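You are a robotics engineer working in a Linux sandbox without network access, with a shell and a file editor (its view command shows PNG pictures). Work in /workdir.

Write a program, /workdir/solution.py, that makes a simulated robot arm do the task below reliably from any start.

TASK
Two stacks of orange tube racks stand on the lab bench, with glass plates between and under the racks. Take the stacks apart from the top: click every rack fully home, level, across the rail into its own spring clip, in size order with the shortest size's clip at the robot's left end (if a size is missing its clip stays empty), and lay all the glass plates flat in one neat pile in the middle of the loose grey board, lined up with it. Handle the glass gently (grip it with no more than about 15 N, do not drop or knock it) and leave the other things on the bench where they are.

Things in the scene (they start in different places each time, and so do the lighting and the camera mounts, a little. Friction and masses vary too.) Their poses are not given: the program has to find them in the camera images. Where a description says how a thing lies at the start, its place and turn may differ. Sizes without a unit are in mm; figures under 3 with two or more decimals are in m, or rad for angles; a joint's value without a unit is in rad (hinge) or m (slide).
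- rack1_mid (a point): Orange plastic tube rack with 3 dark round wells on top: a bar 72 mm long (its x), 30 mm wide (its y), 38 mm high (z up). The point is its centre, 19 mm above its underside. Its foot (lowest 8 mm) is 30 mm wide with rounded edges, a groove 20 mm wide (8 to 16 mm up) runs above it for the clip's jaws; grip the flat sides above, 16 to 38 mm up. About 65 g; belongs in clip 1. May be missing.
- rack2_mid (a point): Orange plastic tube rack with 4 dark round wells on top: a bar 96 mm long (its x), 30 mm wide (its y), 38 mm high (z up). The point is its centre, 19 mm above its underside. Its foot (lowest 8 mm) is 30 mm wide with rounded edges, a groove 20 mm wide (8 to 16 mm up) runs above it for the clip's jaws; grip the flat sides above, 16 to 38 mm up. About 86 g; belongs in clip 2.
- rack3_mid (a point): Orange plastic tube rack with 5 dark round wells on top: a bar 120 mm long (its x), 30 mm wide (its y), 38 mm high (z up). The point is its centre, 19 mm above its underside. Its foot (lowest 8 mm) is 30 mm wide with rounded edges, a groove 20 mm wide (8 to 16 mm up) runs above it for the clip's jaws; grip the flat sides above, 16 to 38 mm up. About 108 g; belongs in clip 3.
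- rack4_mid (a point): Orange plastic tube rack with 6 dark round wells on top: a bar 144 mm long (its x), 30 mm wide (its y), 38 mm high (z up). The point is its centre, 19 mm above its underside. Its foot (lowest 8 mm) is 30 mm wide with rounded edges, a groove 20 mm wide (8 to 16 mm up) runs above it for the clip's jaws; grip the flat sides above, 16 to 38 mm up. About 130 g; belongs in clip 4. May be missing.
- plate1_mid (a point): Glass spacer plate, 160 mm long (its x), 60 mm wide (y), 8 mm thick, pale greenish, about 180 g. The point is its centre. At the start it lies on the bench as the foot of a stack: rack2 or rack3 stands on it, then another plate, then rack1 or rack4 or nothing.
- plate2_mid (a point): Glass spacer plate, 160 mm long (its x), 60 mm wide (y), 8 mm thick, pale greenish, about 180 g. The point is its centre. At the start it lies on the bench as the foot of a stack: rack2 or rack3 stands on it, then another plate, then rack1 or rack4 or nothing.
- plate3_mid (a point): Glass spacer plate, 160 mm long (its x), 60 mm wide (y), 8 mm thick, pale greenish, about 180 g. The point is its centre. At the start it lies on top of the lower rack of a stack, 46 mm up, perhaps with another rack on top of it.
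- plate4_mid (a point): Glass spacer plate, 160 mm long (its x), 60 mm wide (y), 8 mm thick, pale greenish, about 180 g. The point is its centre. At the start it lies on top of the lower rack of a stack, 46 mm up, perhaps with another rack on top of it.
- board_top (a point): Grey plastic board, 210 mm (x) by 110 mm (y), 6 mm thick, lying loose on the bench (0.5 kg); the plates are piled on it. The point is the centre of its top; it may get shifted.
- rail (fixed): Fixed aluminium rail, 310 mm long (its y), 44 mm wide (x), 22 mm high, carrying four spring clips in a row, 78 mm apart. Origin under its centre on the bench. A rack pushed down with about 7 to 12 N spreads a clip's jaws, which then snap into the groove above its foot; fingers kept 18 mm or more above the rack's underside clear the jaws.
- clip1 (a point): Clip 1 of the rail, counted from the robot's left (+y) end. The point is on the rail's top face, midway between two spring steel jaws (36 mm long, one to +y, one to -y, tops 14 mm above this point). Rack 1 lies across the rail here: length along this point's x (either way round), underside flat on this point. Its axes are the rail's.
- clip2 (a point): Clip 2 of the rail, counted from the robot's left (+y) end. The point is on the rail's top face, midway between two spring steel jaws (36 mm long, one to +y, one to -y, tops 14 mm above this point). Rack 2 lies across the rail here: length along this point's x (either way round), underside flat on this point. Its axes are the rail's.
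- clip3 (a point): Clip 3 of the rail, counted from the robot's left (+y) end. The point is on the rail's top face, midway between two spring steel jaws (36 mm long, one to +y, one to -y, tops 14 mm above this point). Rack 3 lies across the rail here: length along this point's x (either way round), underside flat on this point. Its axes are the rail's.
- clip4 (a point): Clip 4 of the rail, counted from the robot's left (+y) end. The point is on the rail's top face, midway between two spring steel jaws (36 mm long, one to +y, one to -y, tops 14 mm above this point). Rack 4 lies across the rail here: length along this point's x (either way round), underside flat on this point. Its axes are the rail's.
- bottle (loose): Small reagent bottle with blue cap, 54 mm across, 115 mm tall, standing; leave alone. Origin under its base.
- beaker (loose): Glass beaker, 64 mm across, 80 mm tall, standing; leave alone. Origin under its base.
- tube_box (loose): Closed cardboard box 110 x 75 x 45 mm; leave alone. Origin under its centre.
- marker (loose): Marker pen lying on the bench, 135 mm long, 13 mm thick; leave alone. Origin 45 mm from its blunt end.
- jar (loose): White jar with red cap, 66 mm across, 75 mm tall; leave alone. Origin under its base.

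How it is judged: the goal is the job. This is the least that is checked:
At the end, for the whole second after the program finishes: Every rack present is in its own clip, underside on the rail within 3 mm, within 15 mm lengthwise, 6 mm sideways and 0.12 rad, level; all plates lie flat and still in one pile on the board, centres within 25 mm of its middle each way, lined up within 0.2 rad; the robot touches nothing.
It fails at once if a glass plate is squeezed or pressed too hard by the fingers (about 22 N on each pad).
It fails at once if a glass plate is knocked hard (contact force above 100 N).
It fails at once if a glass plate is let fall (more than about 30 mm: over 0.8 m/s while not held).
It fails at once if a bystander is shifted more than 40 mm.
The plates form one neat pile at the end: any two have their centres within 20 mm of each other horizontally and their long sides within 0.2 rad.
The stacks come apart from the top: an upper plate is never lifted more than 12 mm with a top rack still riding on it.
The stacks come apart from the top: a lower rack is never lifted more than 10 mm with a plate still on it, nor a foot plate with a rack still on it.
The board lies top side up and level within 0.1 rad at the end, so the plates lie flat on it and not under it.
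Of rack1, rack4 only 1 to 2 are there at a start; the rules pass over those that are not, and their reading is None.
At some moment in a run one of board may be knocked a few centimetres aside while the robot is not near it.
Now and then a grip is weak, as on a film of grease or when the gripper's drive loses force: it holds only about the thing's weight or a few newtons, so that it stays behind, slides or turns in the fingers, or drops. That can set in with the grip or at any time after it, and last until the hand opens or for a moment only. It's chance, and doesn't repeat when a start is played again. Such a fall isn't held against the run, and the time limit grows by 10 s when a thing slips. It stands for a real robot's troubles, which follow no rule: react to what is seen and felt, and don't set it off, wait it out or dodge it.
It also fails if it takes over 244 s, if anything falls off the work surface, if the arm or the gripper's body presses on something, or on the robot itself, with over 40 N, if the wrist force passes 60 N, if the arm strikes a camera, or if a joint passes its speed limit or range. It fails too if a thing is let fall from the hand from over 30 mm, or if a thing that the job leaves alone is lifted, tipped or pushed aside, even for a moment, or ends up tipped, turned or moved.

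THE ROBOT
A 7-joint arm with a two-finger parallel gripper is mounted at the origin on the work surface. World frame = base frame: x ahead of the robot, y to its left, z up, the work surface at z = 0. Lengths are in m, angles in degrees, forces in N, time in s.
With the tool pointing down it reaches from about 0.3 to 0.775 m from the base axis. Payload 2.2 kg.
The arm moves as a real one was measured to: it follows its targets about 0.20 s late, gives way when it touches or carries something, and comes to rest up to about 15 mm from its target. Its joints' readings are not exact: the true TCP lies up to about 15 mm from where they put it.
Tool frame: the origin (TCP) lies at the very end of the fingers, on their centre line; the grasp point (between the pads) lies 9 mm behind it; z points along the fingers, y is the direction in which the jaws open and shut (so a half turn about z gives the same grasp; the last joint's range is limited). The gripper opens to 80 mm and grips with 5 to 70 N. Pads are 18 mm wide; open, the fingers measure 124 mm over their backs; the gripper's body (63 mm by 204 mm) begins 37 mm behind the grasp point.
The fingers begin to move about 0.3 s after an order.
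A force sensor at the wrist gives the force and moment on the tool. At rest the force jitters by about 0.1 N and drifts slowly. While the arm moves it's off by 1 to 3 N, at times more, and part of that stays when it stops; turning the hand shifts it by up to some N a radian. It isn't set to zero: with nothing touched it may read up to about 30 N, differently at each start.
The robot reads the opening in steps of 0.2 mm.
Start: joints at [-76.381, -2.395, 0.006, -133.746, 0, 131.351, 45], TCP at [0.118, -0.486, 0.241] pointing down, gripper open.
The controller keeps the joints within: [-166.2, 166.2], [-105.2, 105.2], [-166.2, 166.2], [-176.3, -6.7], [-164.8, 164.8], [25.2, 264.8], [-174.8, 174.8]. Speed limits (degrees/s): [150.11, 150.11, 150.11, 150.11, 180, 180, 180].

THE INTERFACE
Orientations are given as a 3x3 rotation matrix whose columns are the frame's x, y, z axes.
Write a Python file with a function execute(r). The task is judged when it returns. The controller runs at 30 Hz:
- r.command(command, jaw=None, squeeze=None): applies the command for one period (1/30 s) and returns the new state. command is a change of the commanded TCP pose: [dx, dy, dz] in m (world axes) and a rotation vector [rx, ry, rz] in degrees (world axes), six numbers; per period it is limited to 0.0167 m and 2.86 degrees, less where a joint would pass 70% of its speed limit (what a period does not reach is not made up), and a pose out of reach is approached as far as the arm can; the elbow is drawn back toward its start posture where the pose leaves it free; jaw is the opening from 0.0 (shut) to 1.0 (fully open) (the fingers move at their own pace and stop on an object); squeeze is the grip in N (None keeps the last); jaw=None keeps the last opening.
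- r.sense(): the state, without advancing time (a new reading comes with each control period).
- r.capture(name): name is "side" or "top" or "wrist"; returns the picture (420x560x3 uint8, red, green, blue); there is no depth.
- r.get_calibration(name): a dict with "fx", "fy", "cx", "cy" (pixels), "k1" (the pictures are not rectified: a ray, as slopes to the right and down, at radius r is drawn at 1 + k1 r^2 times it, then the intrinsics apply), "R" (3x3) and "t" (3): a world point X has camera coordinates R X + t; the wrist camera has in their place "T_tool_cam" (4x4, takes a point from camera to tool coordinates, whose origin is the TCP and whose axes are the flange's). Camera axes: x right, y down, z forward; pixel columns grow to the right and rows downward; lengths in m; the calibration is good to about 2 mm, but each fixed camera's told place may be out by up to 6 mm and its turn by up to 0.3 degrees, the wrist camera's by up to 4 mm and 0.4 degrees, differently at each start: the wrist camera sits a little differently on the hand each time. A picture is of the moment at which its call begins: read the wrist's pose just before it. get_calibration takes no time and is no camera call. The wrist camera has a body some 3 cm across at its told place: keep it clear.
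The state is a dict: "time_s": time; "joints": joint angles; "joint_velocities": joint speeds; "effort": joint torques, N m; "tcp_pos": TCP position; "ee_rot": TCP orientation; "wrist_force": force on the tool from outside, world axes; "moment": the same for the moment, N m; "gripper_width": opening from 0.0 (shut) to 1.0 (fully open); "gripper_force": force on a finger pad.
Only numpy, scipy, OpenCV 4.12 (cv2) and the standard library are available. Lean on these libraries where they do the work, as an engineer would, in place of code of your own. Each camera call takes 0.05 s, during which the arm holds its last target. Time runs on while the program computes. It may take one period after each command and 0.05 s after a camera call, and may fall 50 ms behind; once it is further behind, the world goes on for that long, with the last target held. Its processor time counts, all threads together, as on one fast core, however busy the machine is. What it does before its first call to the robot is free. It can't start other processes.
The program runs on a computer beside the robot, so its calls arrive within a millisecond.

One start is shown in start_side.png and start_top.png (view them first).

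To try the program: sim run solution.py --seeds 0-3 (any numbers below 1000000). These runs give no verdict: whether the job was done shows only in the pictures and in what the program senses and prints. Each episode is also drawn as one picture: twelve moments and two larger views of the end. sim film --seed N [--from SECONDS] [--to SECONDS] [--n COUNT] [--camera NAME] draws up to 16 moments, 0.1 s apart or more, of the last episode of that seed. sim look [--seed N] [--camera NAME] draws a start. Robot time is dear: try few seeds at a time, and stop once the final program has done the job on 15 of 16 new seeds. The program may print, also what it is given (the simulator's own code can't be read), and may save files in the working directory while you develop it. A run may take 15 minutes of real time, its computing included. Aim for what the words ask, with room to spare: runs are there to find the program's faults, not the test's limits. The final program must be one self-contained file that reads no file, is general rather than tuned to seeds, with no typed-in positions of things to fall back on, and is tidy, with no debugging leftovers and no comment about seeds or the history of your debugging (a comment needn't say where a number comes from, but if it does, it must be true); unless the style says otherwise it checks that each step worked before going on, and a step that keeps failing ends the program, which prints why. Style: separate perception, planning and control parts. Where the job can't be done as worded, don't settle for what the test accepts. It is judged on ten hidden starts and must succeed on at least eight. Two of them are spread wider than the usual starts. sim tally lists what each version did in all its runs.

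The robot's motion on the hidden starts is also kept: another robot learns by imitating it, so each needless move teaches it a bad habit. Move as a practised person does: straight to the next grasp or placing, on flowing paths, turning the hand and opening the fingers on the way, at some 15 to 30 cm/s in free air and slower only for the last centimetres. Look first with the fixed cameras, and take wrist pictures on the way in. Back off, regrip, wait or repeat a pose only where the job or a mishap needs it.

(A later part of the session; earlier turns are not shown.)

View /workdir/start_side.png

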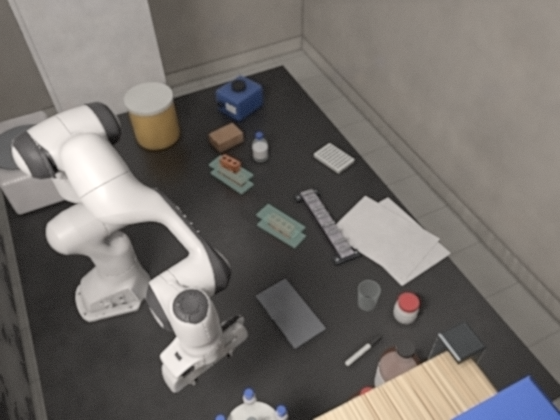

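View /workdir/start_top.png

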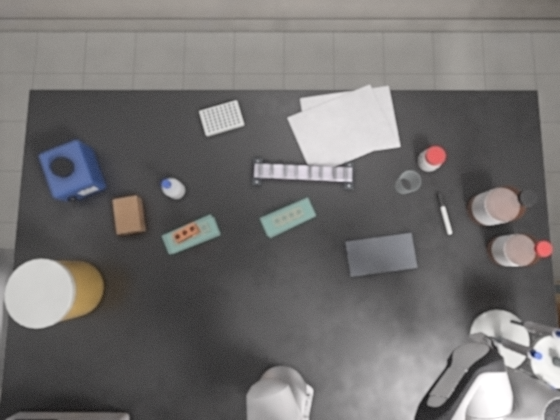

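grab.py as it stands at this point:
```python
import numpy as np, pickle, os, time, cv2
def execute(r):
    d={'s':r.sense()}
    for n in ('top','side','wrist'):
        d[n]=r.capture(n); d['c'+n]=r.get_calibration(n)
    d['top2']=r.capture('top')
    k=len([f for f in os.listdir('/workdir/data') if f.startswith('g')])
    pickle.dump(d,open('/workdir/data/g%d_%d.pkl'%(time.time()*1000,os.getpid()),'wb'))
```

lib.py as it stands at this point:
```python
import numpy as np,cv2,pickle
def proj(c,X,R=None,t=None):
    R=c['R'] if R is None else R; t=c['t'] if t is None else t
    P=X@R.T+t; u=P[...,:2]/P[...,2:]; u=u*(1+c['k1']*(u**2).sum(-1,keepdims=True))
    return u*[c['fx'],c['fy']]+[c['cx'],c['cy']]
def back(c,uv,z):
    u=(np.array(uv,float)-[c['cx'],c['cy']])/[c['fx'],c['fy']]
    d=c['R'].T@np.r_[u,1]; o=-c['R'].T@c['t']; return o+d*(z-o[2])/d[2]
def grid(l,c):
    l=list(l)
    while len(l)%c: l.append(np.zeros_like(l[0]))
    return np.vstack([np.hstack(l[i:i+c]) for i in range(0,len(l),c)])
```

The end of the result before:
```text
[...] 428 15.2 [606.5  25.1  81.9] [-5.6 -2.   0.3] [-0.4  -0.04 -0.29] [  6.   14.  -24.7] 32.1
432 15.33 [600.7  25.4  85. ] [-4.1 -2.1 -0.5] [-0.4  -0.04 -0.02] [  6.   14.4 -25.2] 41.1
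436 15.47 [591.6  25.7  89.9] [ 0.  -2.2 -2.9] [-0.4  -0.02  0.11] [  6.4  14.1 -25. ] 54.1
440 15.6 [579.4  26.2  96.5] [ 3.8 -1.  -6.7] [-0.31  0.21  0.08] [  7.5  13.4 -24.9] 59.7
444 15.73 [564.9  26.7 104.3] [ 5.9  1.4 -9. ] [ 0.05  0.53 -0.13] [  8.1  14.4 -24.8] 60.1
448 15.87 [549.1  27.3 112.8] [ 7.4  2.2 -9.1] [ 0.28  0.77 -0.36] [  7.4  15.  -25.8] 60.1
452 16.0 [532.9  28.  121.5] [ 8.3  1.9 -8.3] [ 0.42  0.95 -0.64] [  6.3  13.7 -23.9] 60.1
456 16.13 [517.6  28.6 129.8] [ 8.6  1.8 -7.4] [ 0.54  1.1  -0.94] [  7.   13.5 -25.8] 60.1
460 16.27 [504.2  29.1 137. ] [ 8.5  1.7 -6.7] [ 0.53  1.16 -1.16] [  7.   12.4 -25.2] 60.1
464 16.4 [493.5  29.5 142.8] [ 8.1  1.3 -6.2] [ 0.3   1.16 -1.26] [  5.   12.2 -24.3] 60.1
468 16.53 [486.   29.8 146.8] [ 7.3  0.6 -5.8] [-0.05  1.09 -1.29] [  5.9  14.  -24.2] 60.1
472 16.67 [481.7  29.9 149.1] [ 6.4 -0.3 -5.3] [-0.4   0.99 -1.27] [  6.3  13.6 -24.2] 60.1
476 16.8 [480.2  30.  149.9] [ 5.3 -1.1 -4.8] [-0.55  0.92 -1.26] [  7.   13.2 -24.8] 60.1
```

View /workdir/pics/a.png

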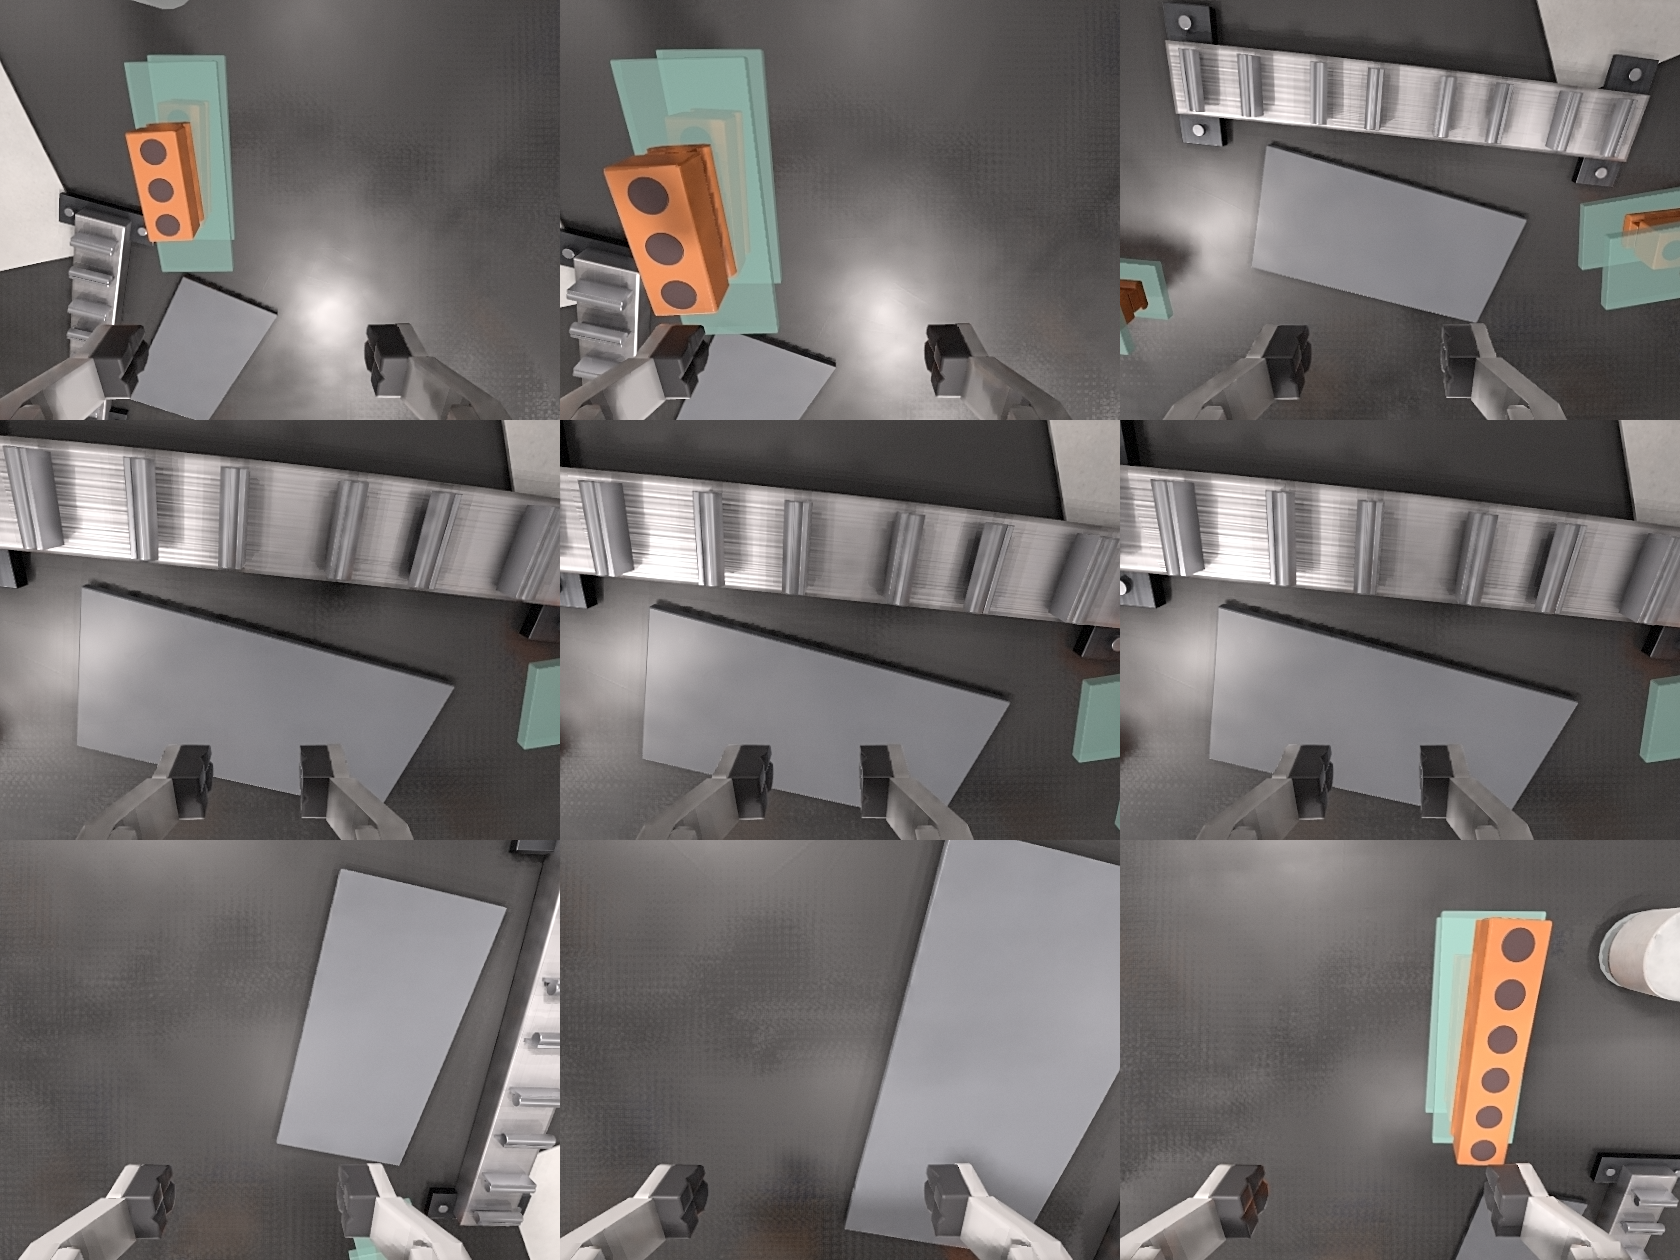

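```bash
cd /workdir; for s in $(seq 16 47); do sim run grab.py --seeds $s-$s >/dev/null; mv data/g*_*.pkl data/s$s.pkl; done
python3 - <<'E'
from lib import *
log,pics,cal=pickle.load(open('data/ex1.pkl','rb'))
c=cal['wrist']
def rect(k,z,ctr,half,res):
    s,im=pics[k][:2]; T=np.eye(4);T[:3,:3]=s['ee_rot'];T[:3,3]=s['tcp_pos'];T=np.linalg.inv(T@c['T_tool_cam'])
    v,u=np.mgrid[-half[0]:half[0]:res,-half[1]:half[1]:res]
    X=np.stack([ctr[0]-v,ctr[1]-u,0*u+z],-1)
    uv=proj(c,X,T[:3,:3],T[:3,3]).astype(np.float32)
    return cv2.remap(im,uv[...,0],uv[...,1],cv2.INTER_CUBIC)[:,:,::-1]
a=rect(2,.022,(.67,.01),(.07,.19),.00025);b=rect(3,.022,(.67,.01),(.04,.19),.00025)
g=pics[1][1].astype(float);g=np.clip((g[...,1]-g[...,0])*4+50,0,255).astype(np.uint8)
g2=pics[8][1].astype(float);g2=np.clip((g2[...,1]-g2[...,0])*4+50,0,255).astype(np.uint8)
gg=cv2.cvtColor(np.hstack([g,g2,np.zeros((420,a.shape[1]-1120),np.uint8)]),cv2.COLOR_GRAY2BGR)
cv2.imwrite('pics/a.png',np.vstack([a,b,gg]))
ims=[pickle.load(open(f'data/s{s}.pkl','rb')) for s in range(16,48)]
cv2.imwrite('pics/tops.png',grid([d['top'][90:320,70:490,::-1] for d in ims],4))
E
```

View /workdir/pics/a.png

View /workdir/pics/tops.png

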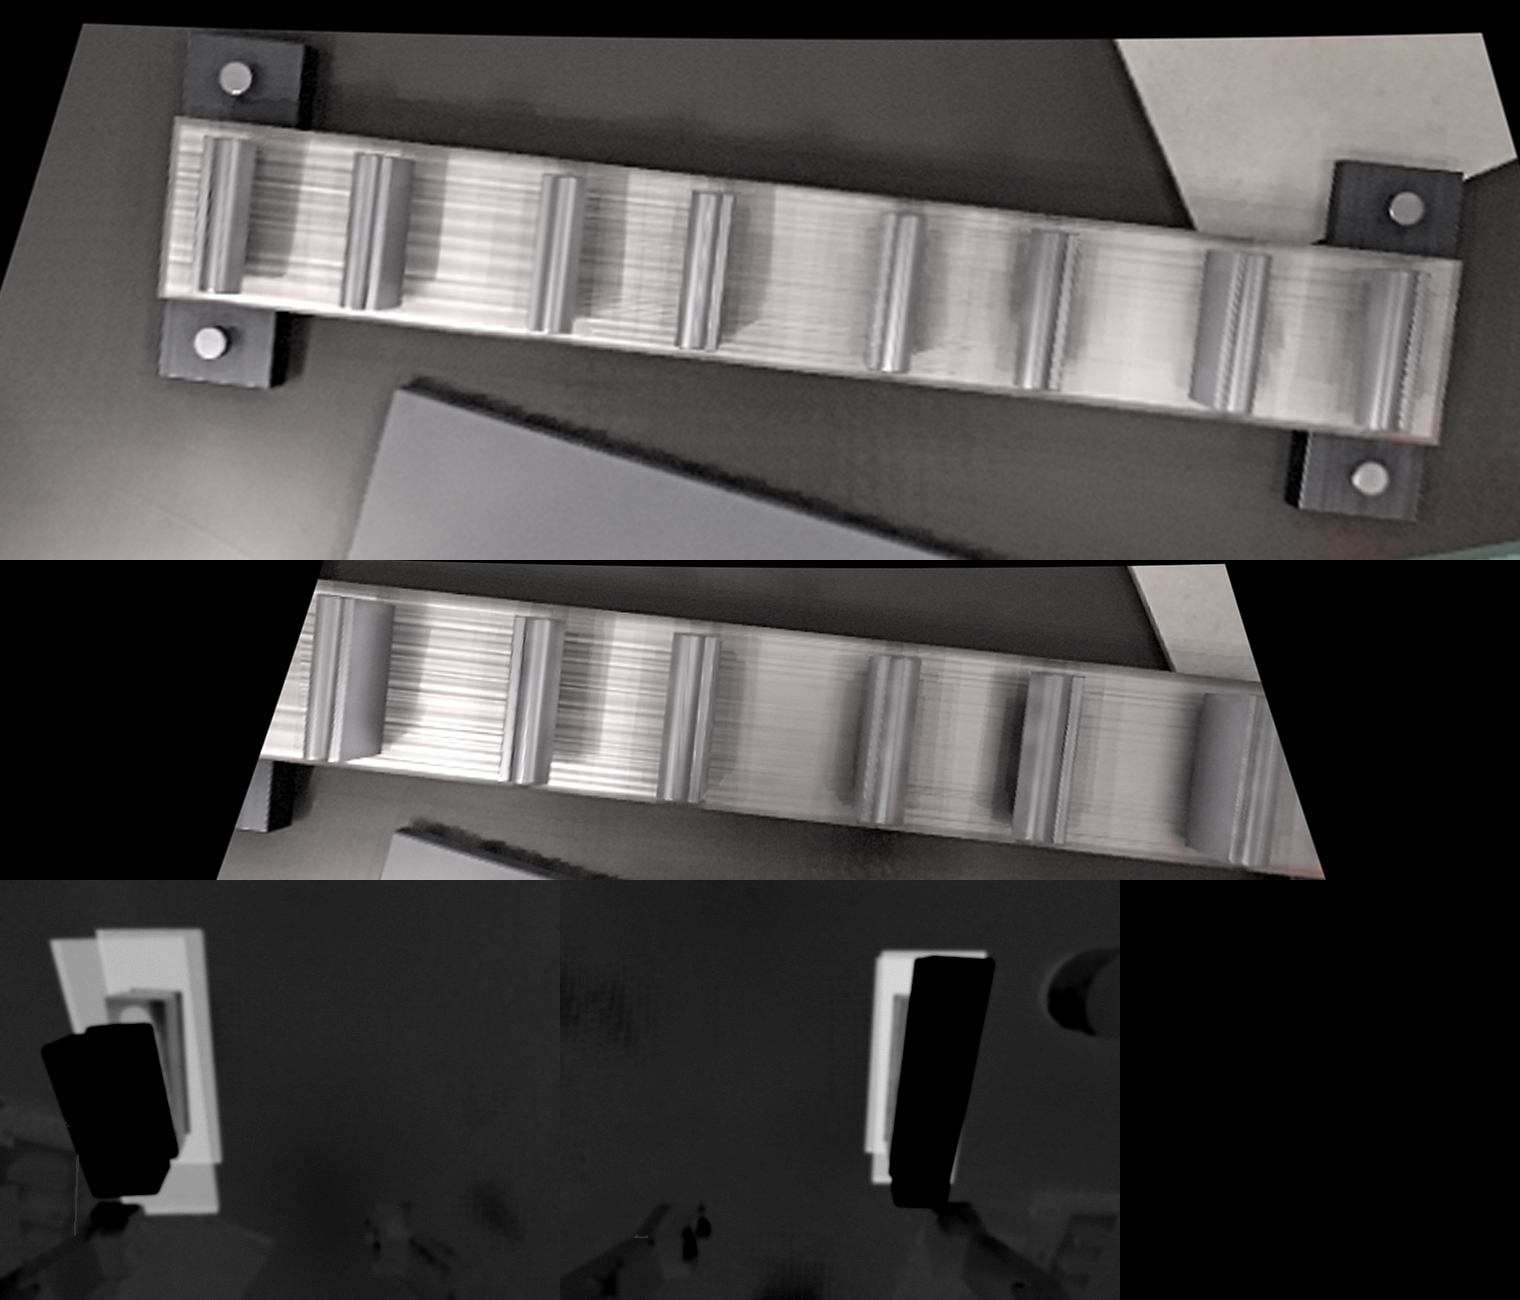

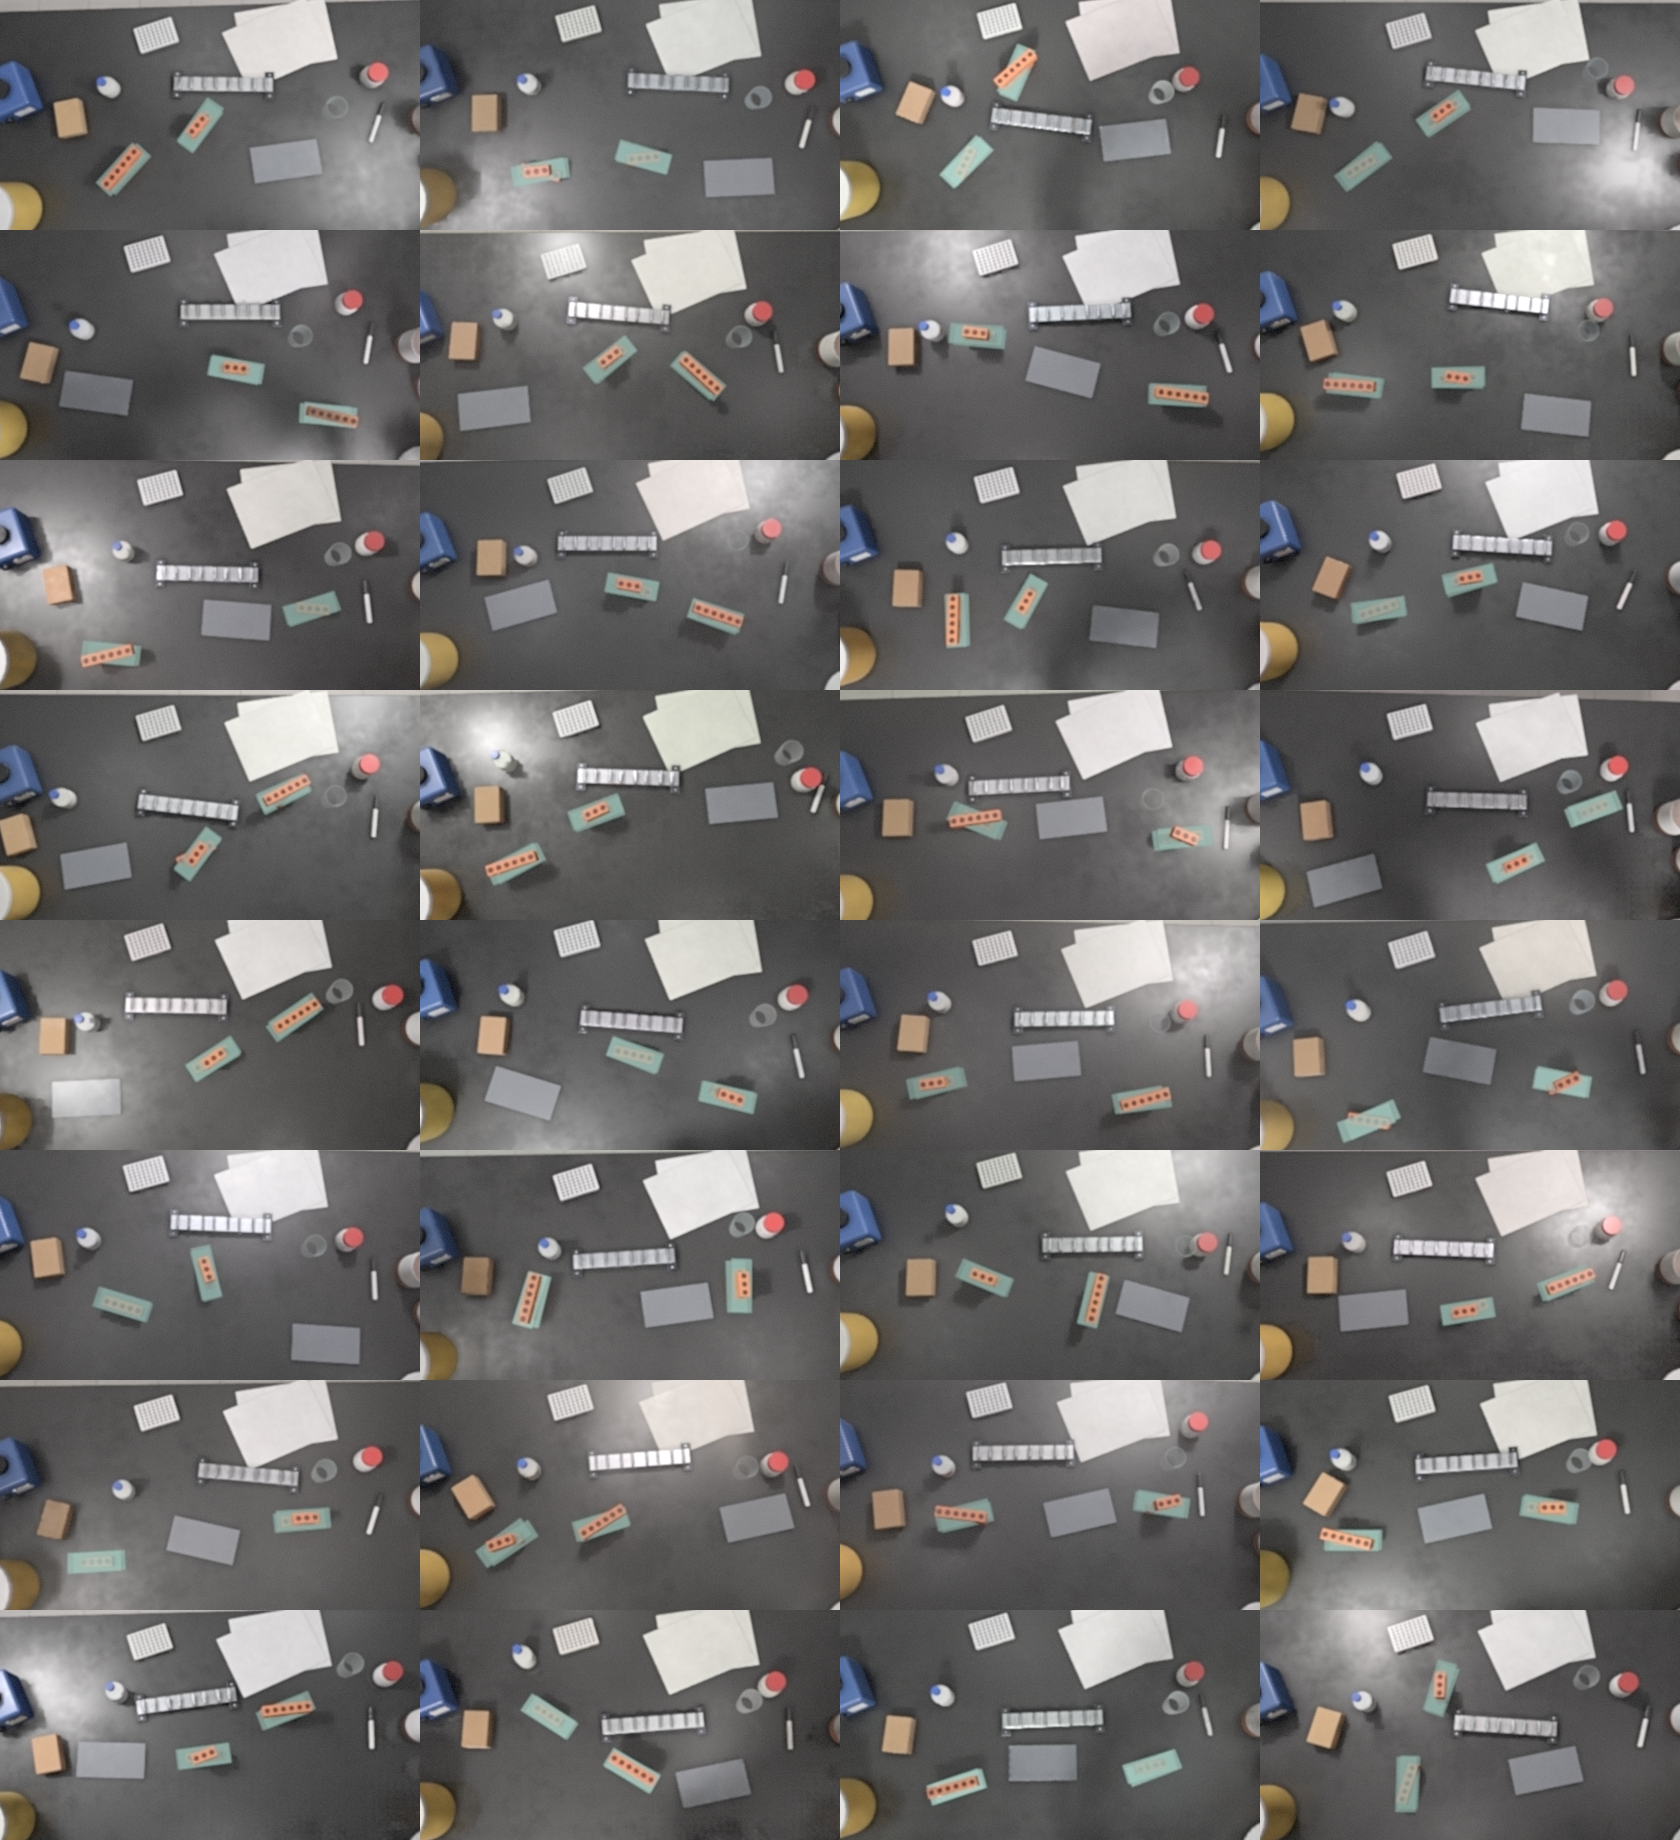

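```bash
cd /workdir; python3 - <<'E'
from lib import *
ims=[pickle.load(open(f'data/s{s}.pkl','rb'))['wrist'] for s in range(12)]
f=lambda i:cv2.resize(np.hstack([i[300:420,60:175],i[300:420,335:450]])[:,:,::-1],None,fx=2.6,fy=2.6,interpolation=cv2.INTER_CUBIC)
cv2.imwrite('pics/a.png',grid([f(i) for i in ims],3))
i=ims[0]
cv2.imwrite('pics/b.png',cv2.resize(np.hstack([i[310:420,70:160],i[310:420,355:445]])[:,:,::-1],None,fx=8,fy=8,interpolation=cv2.INTER_CUBIC))
E
```

View /workdir/pics/a.png

View /workdir/pics/b.png

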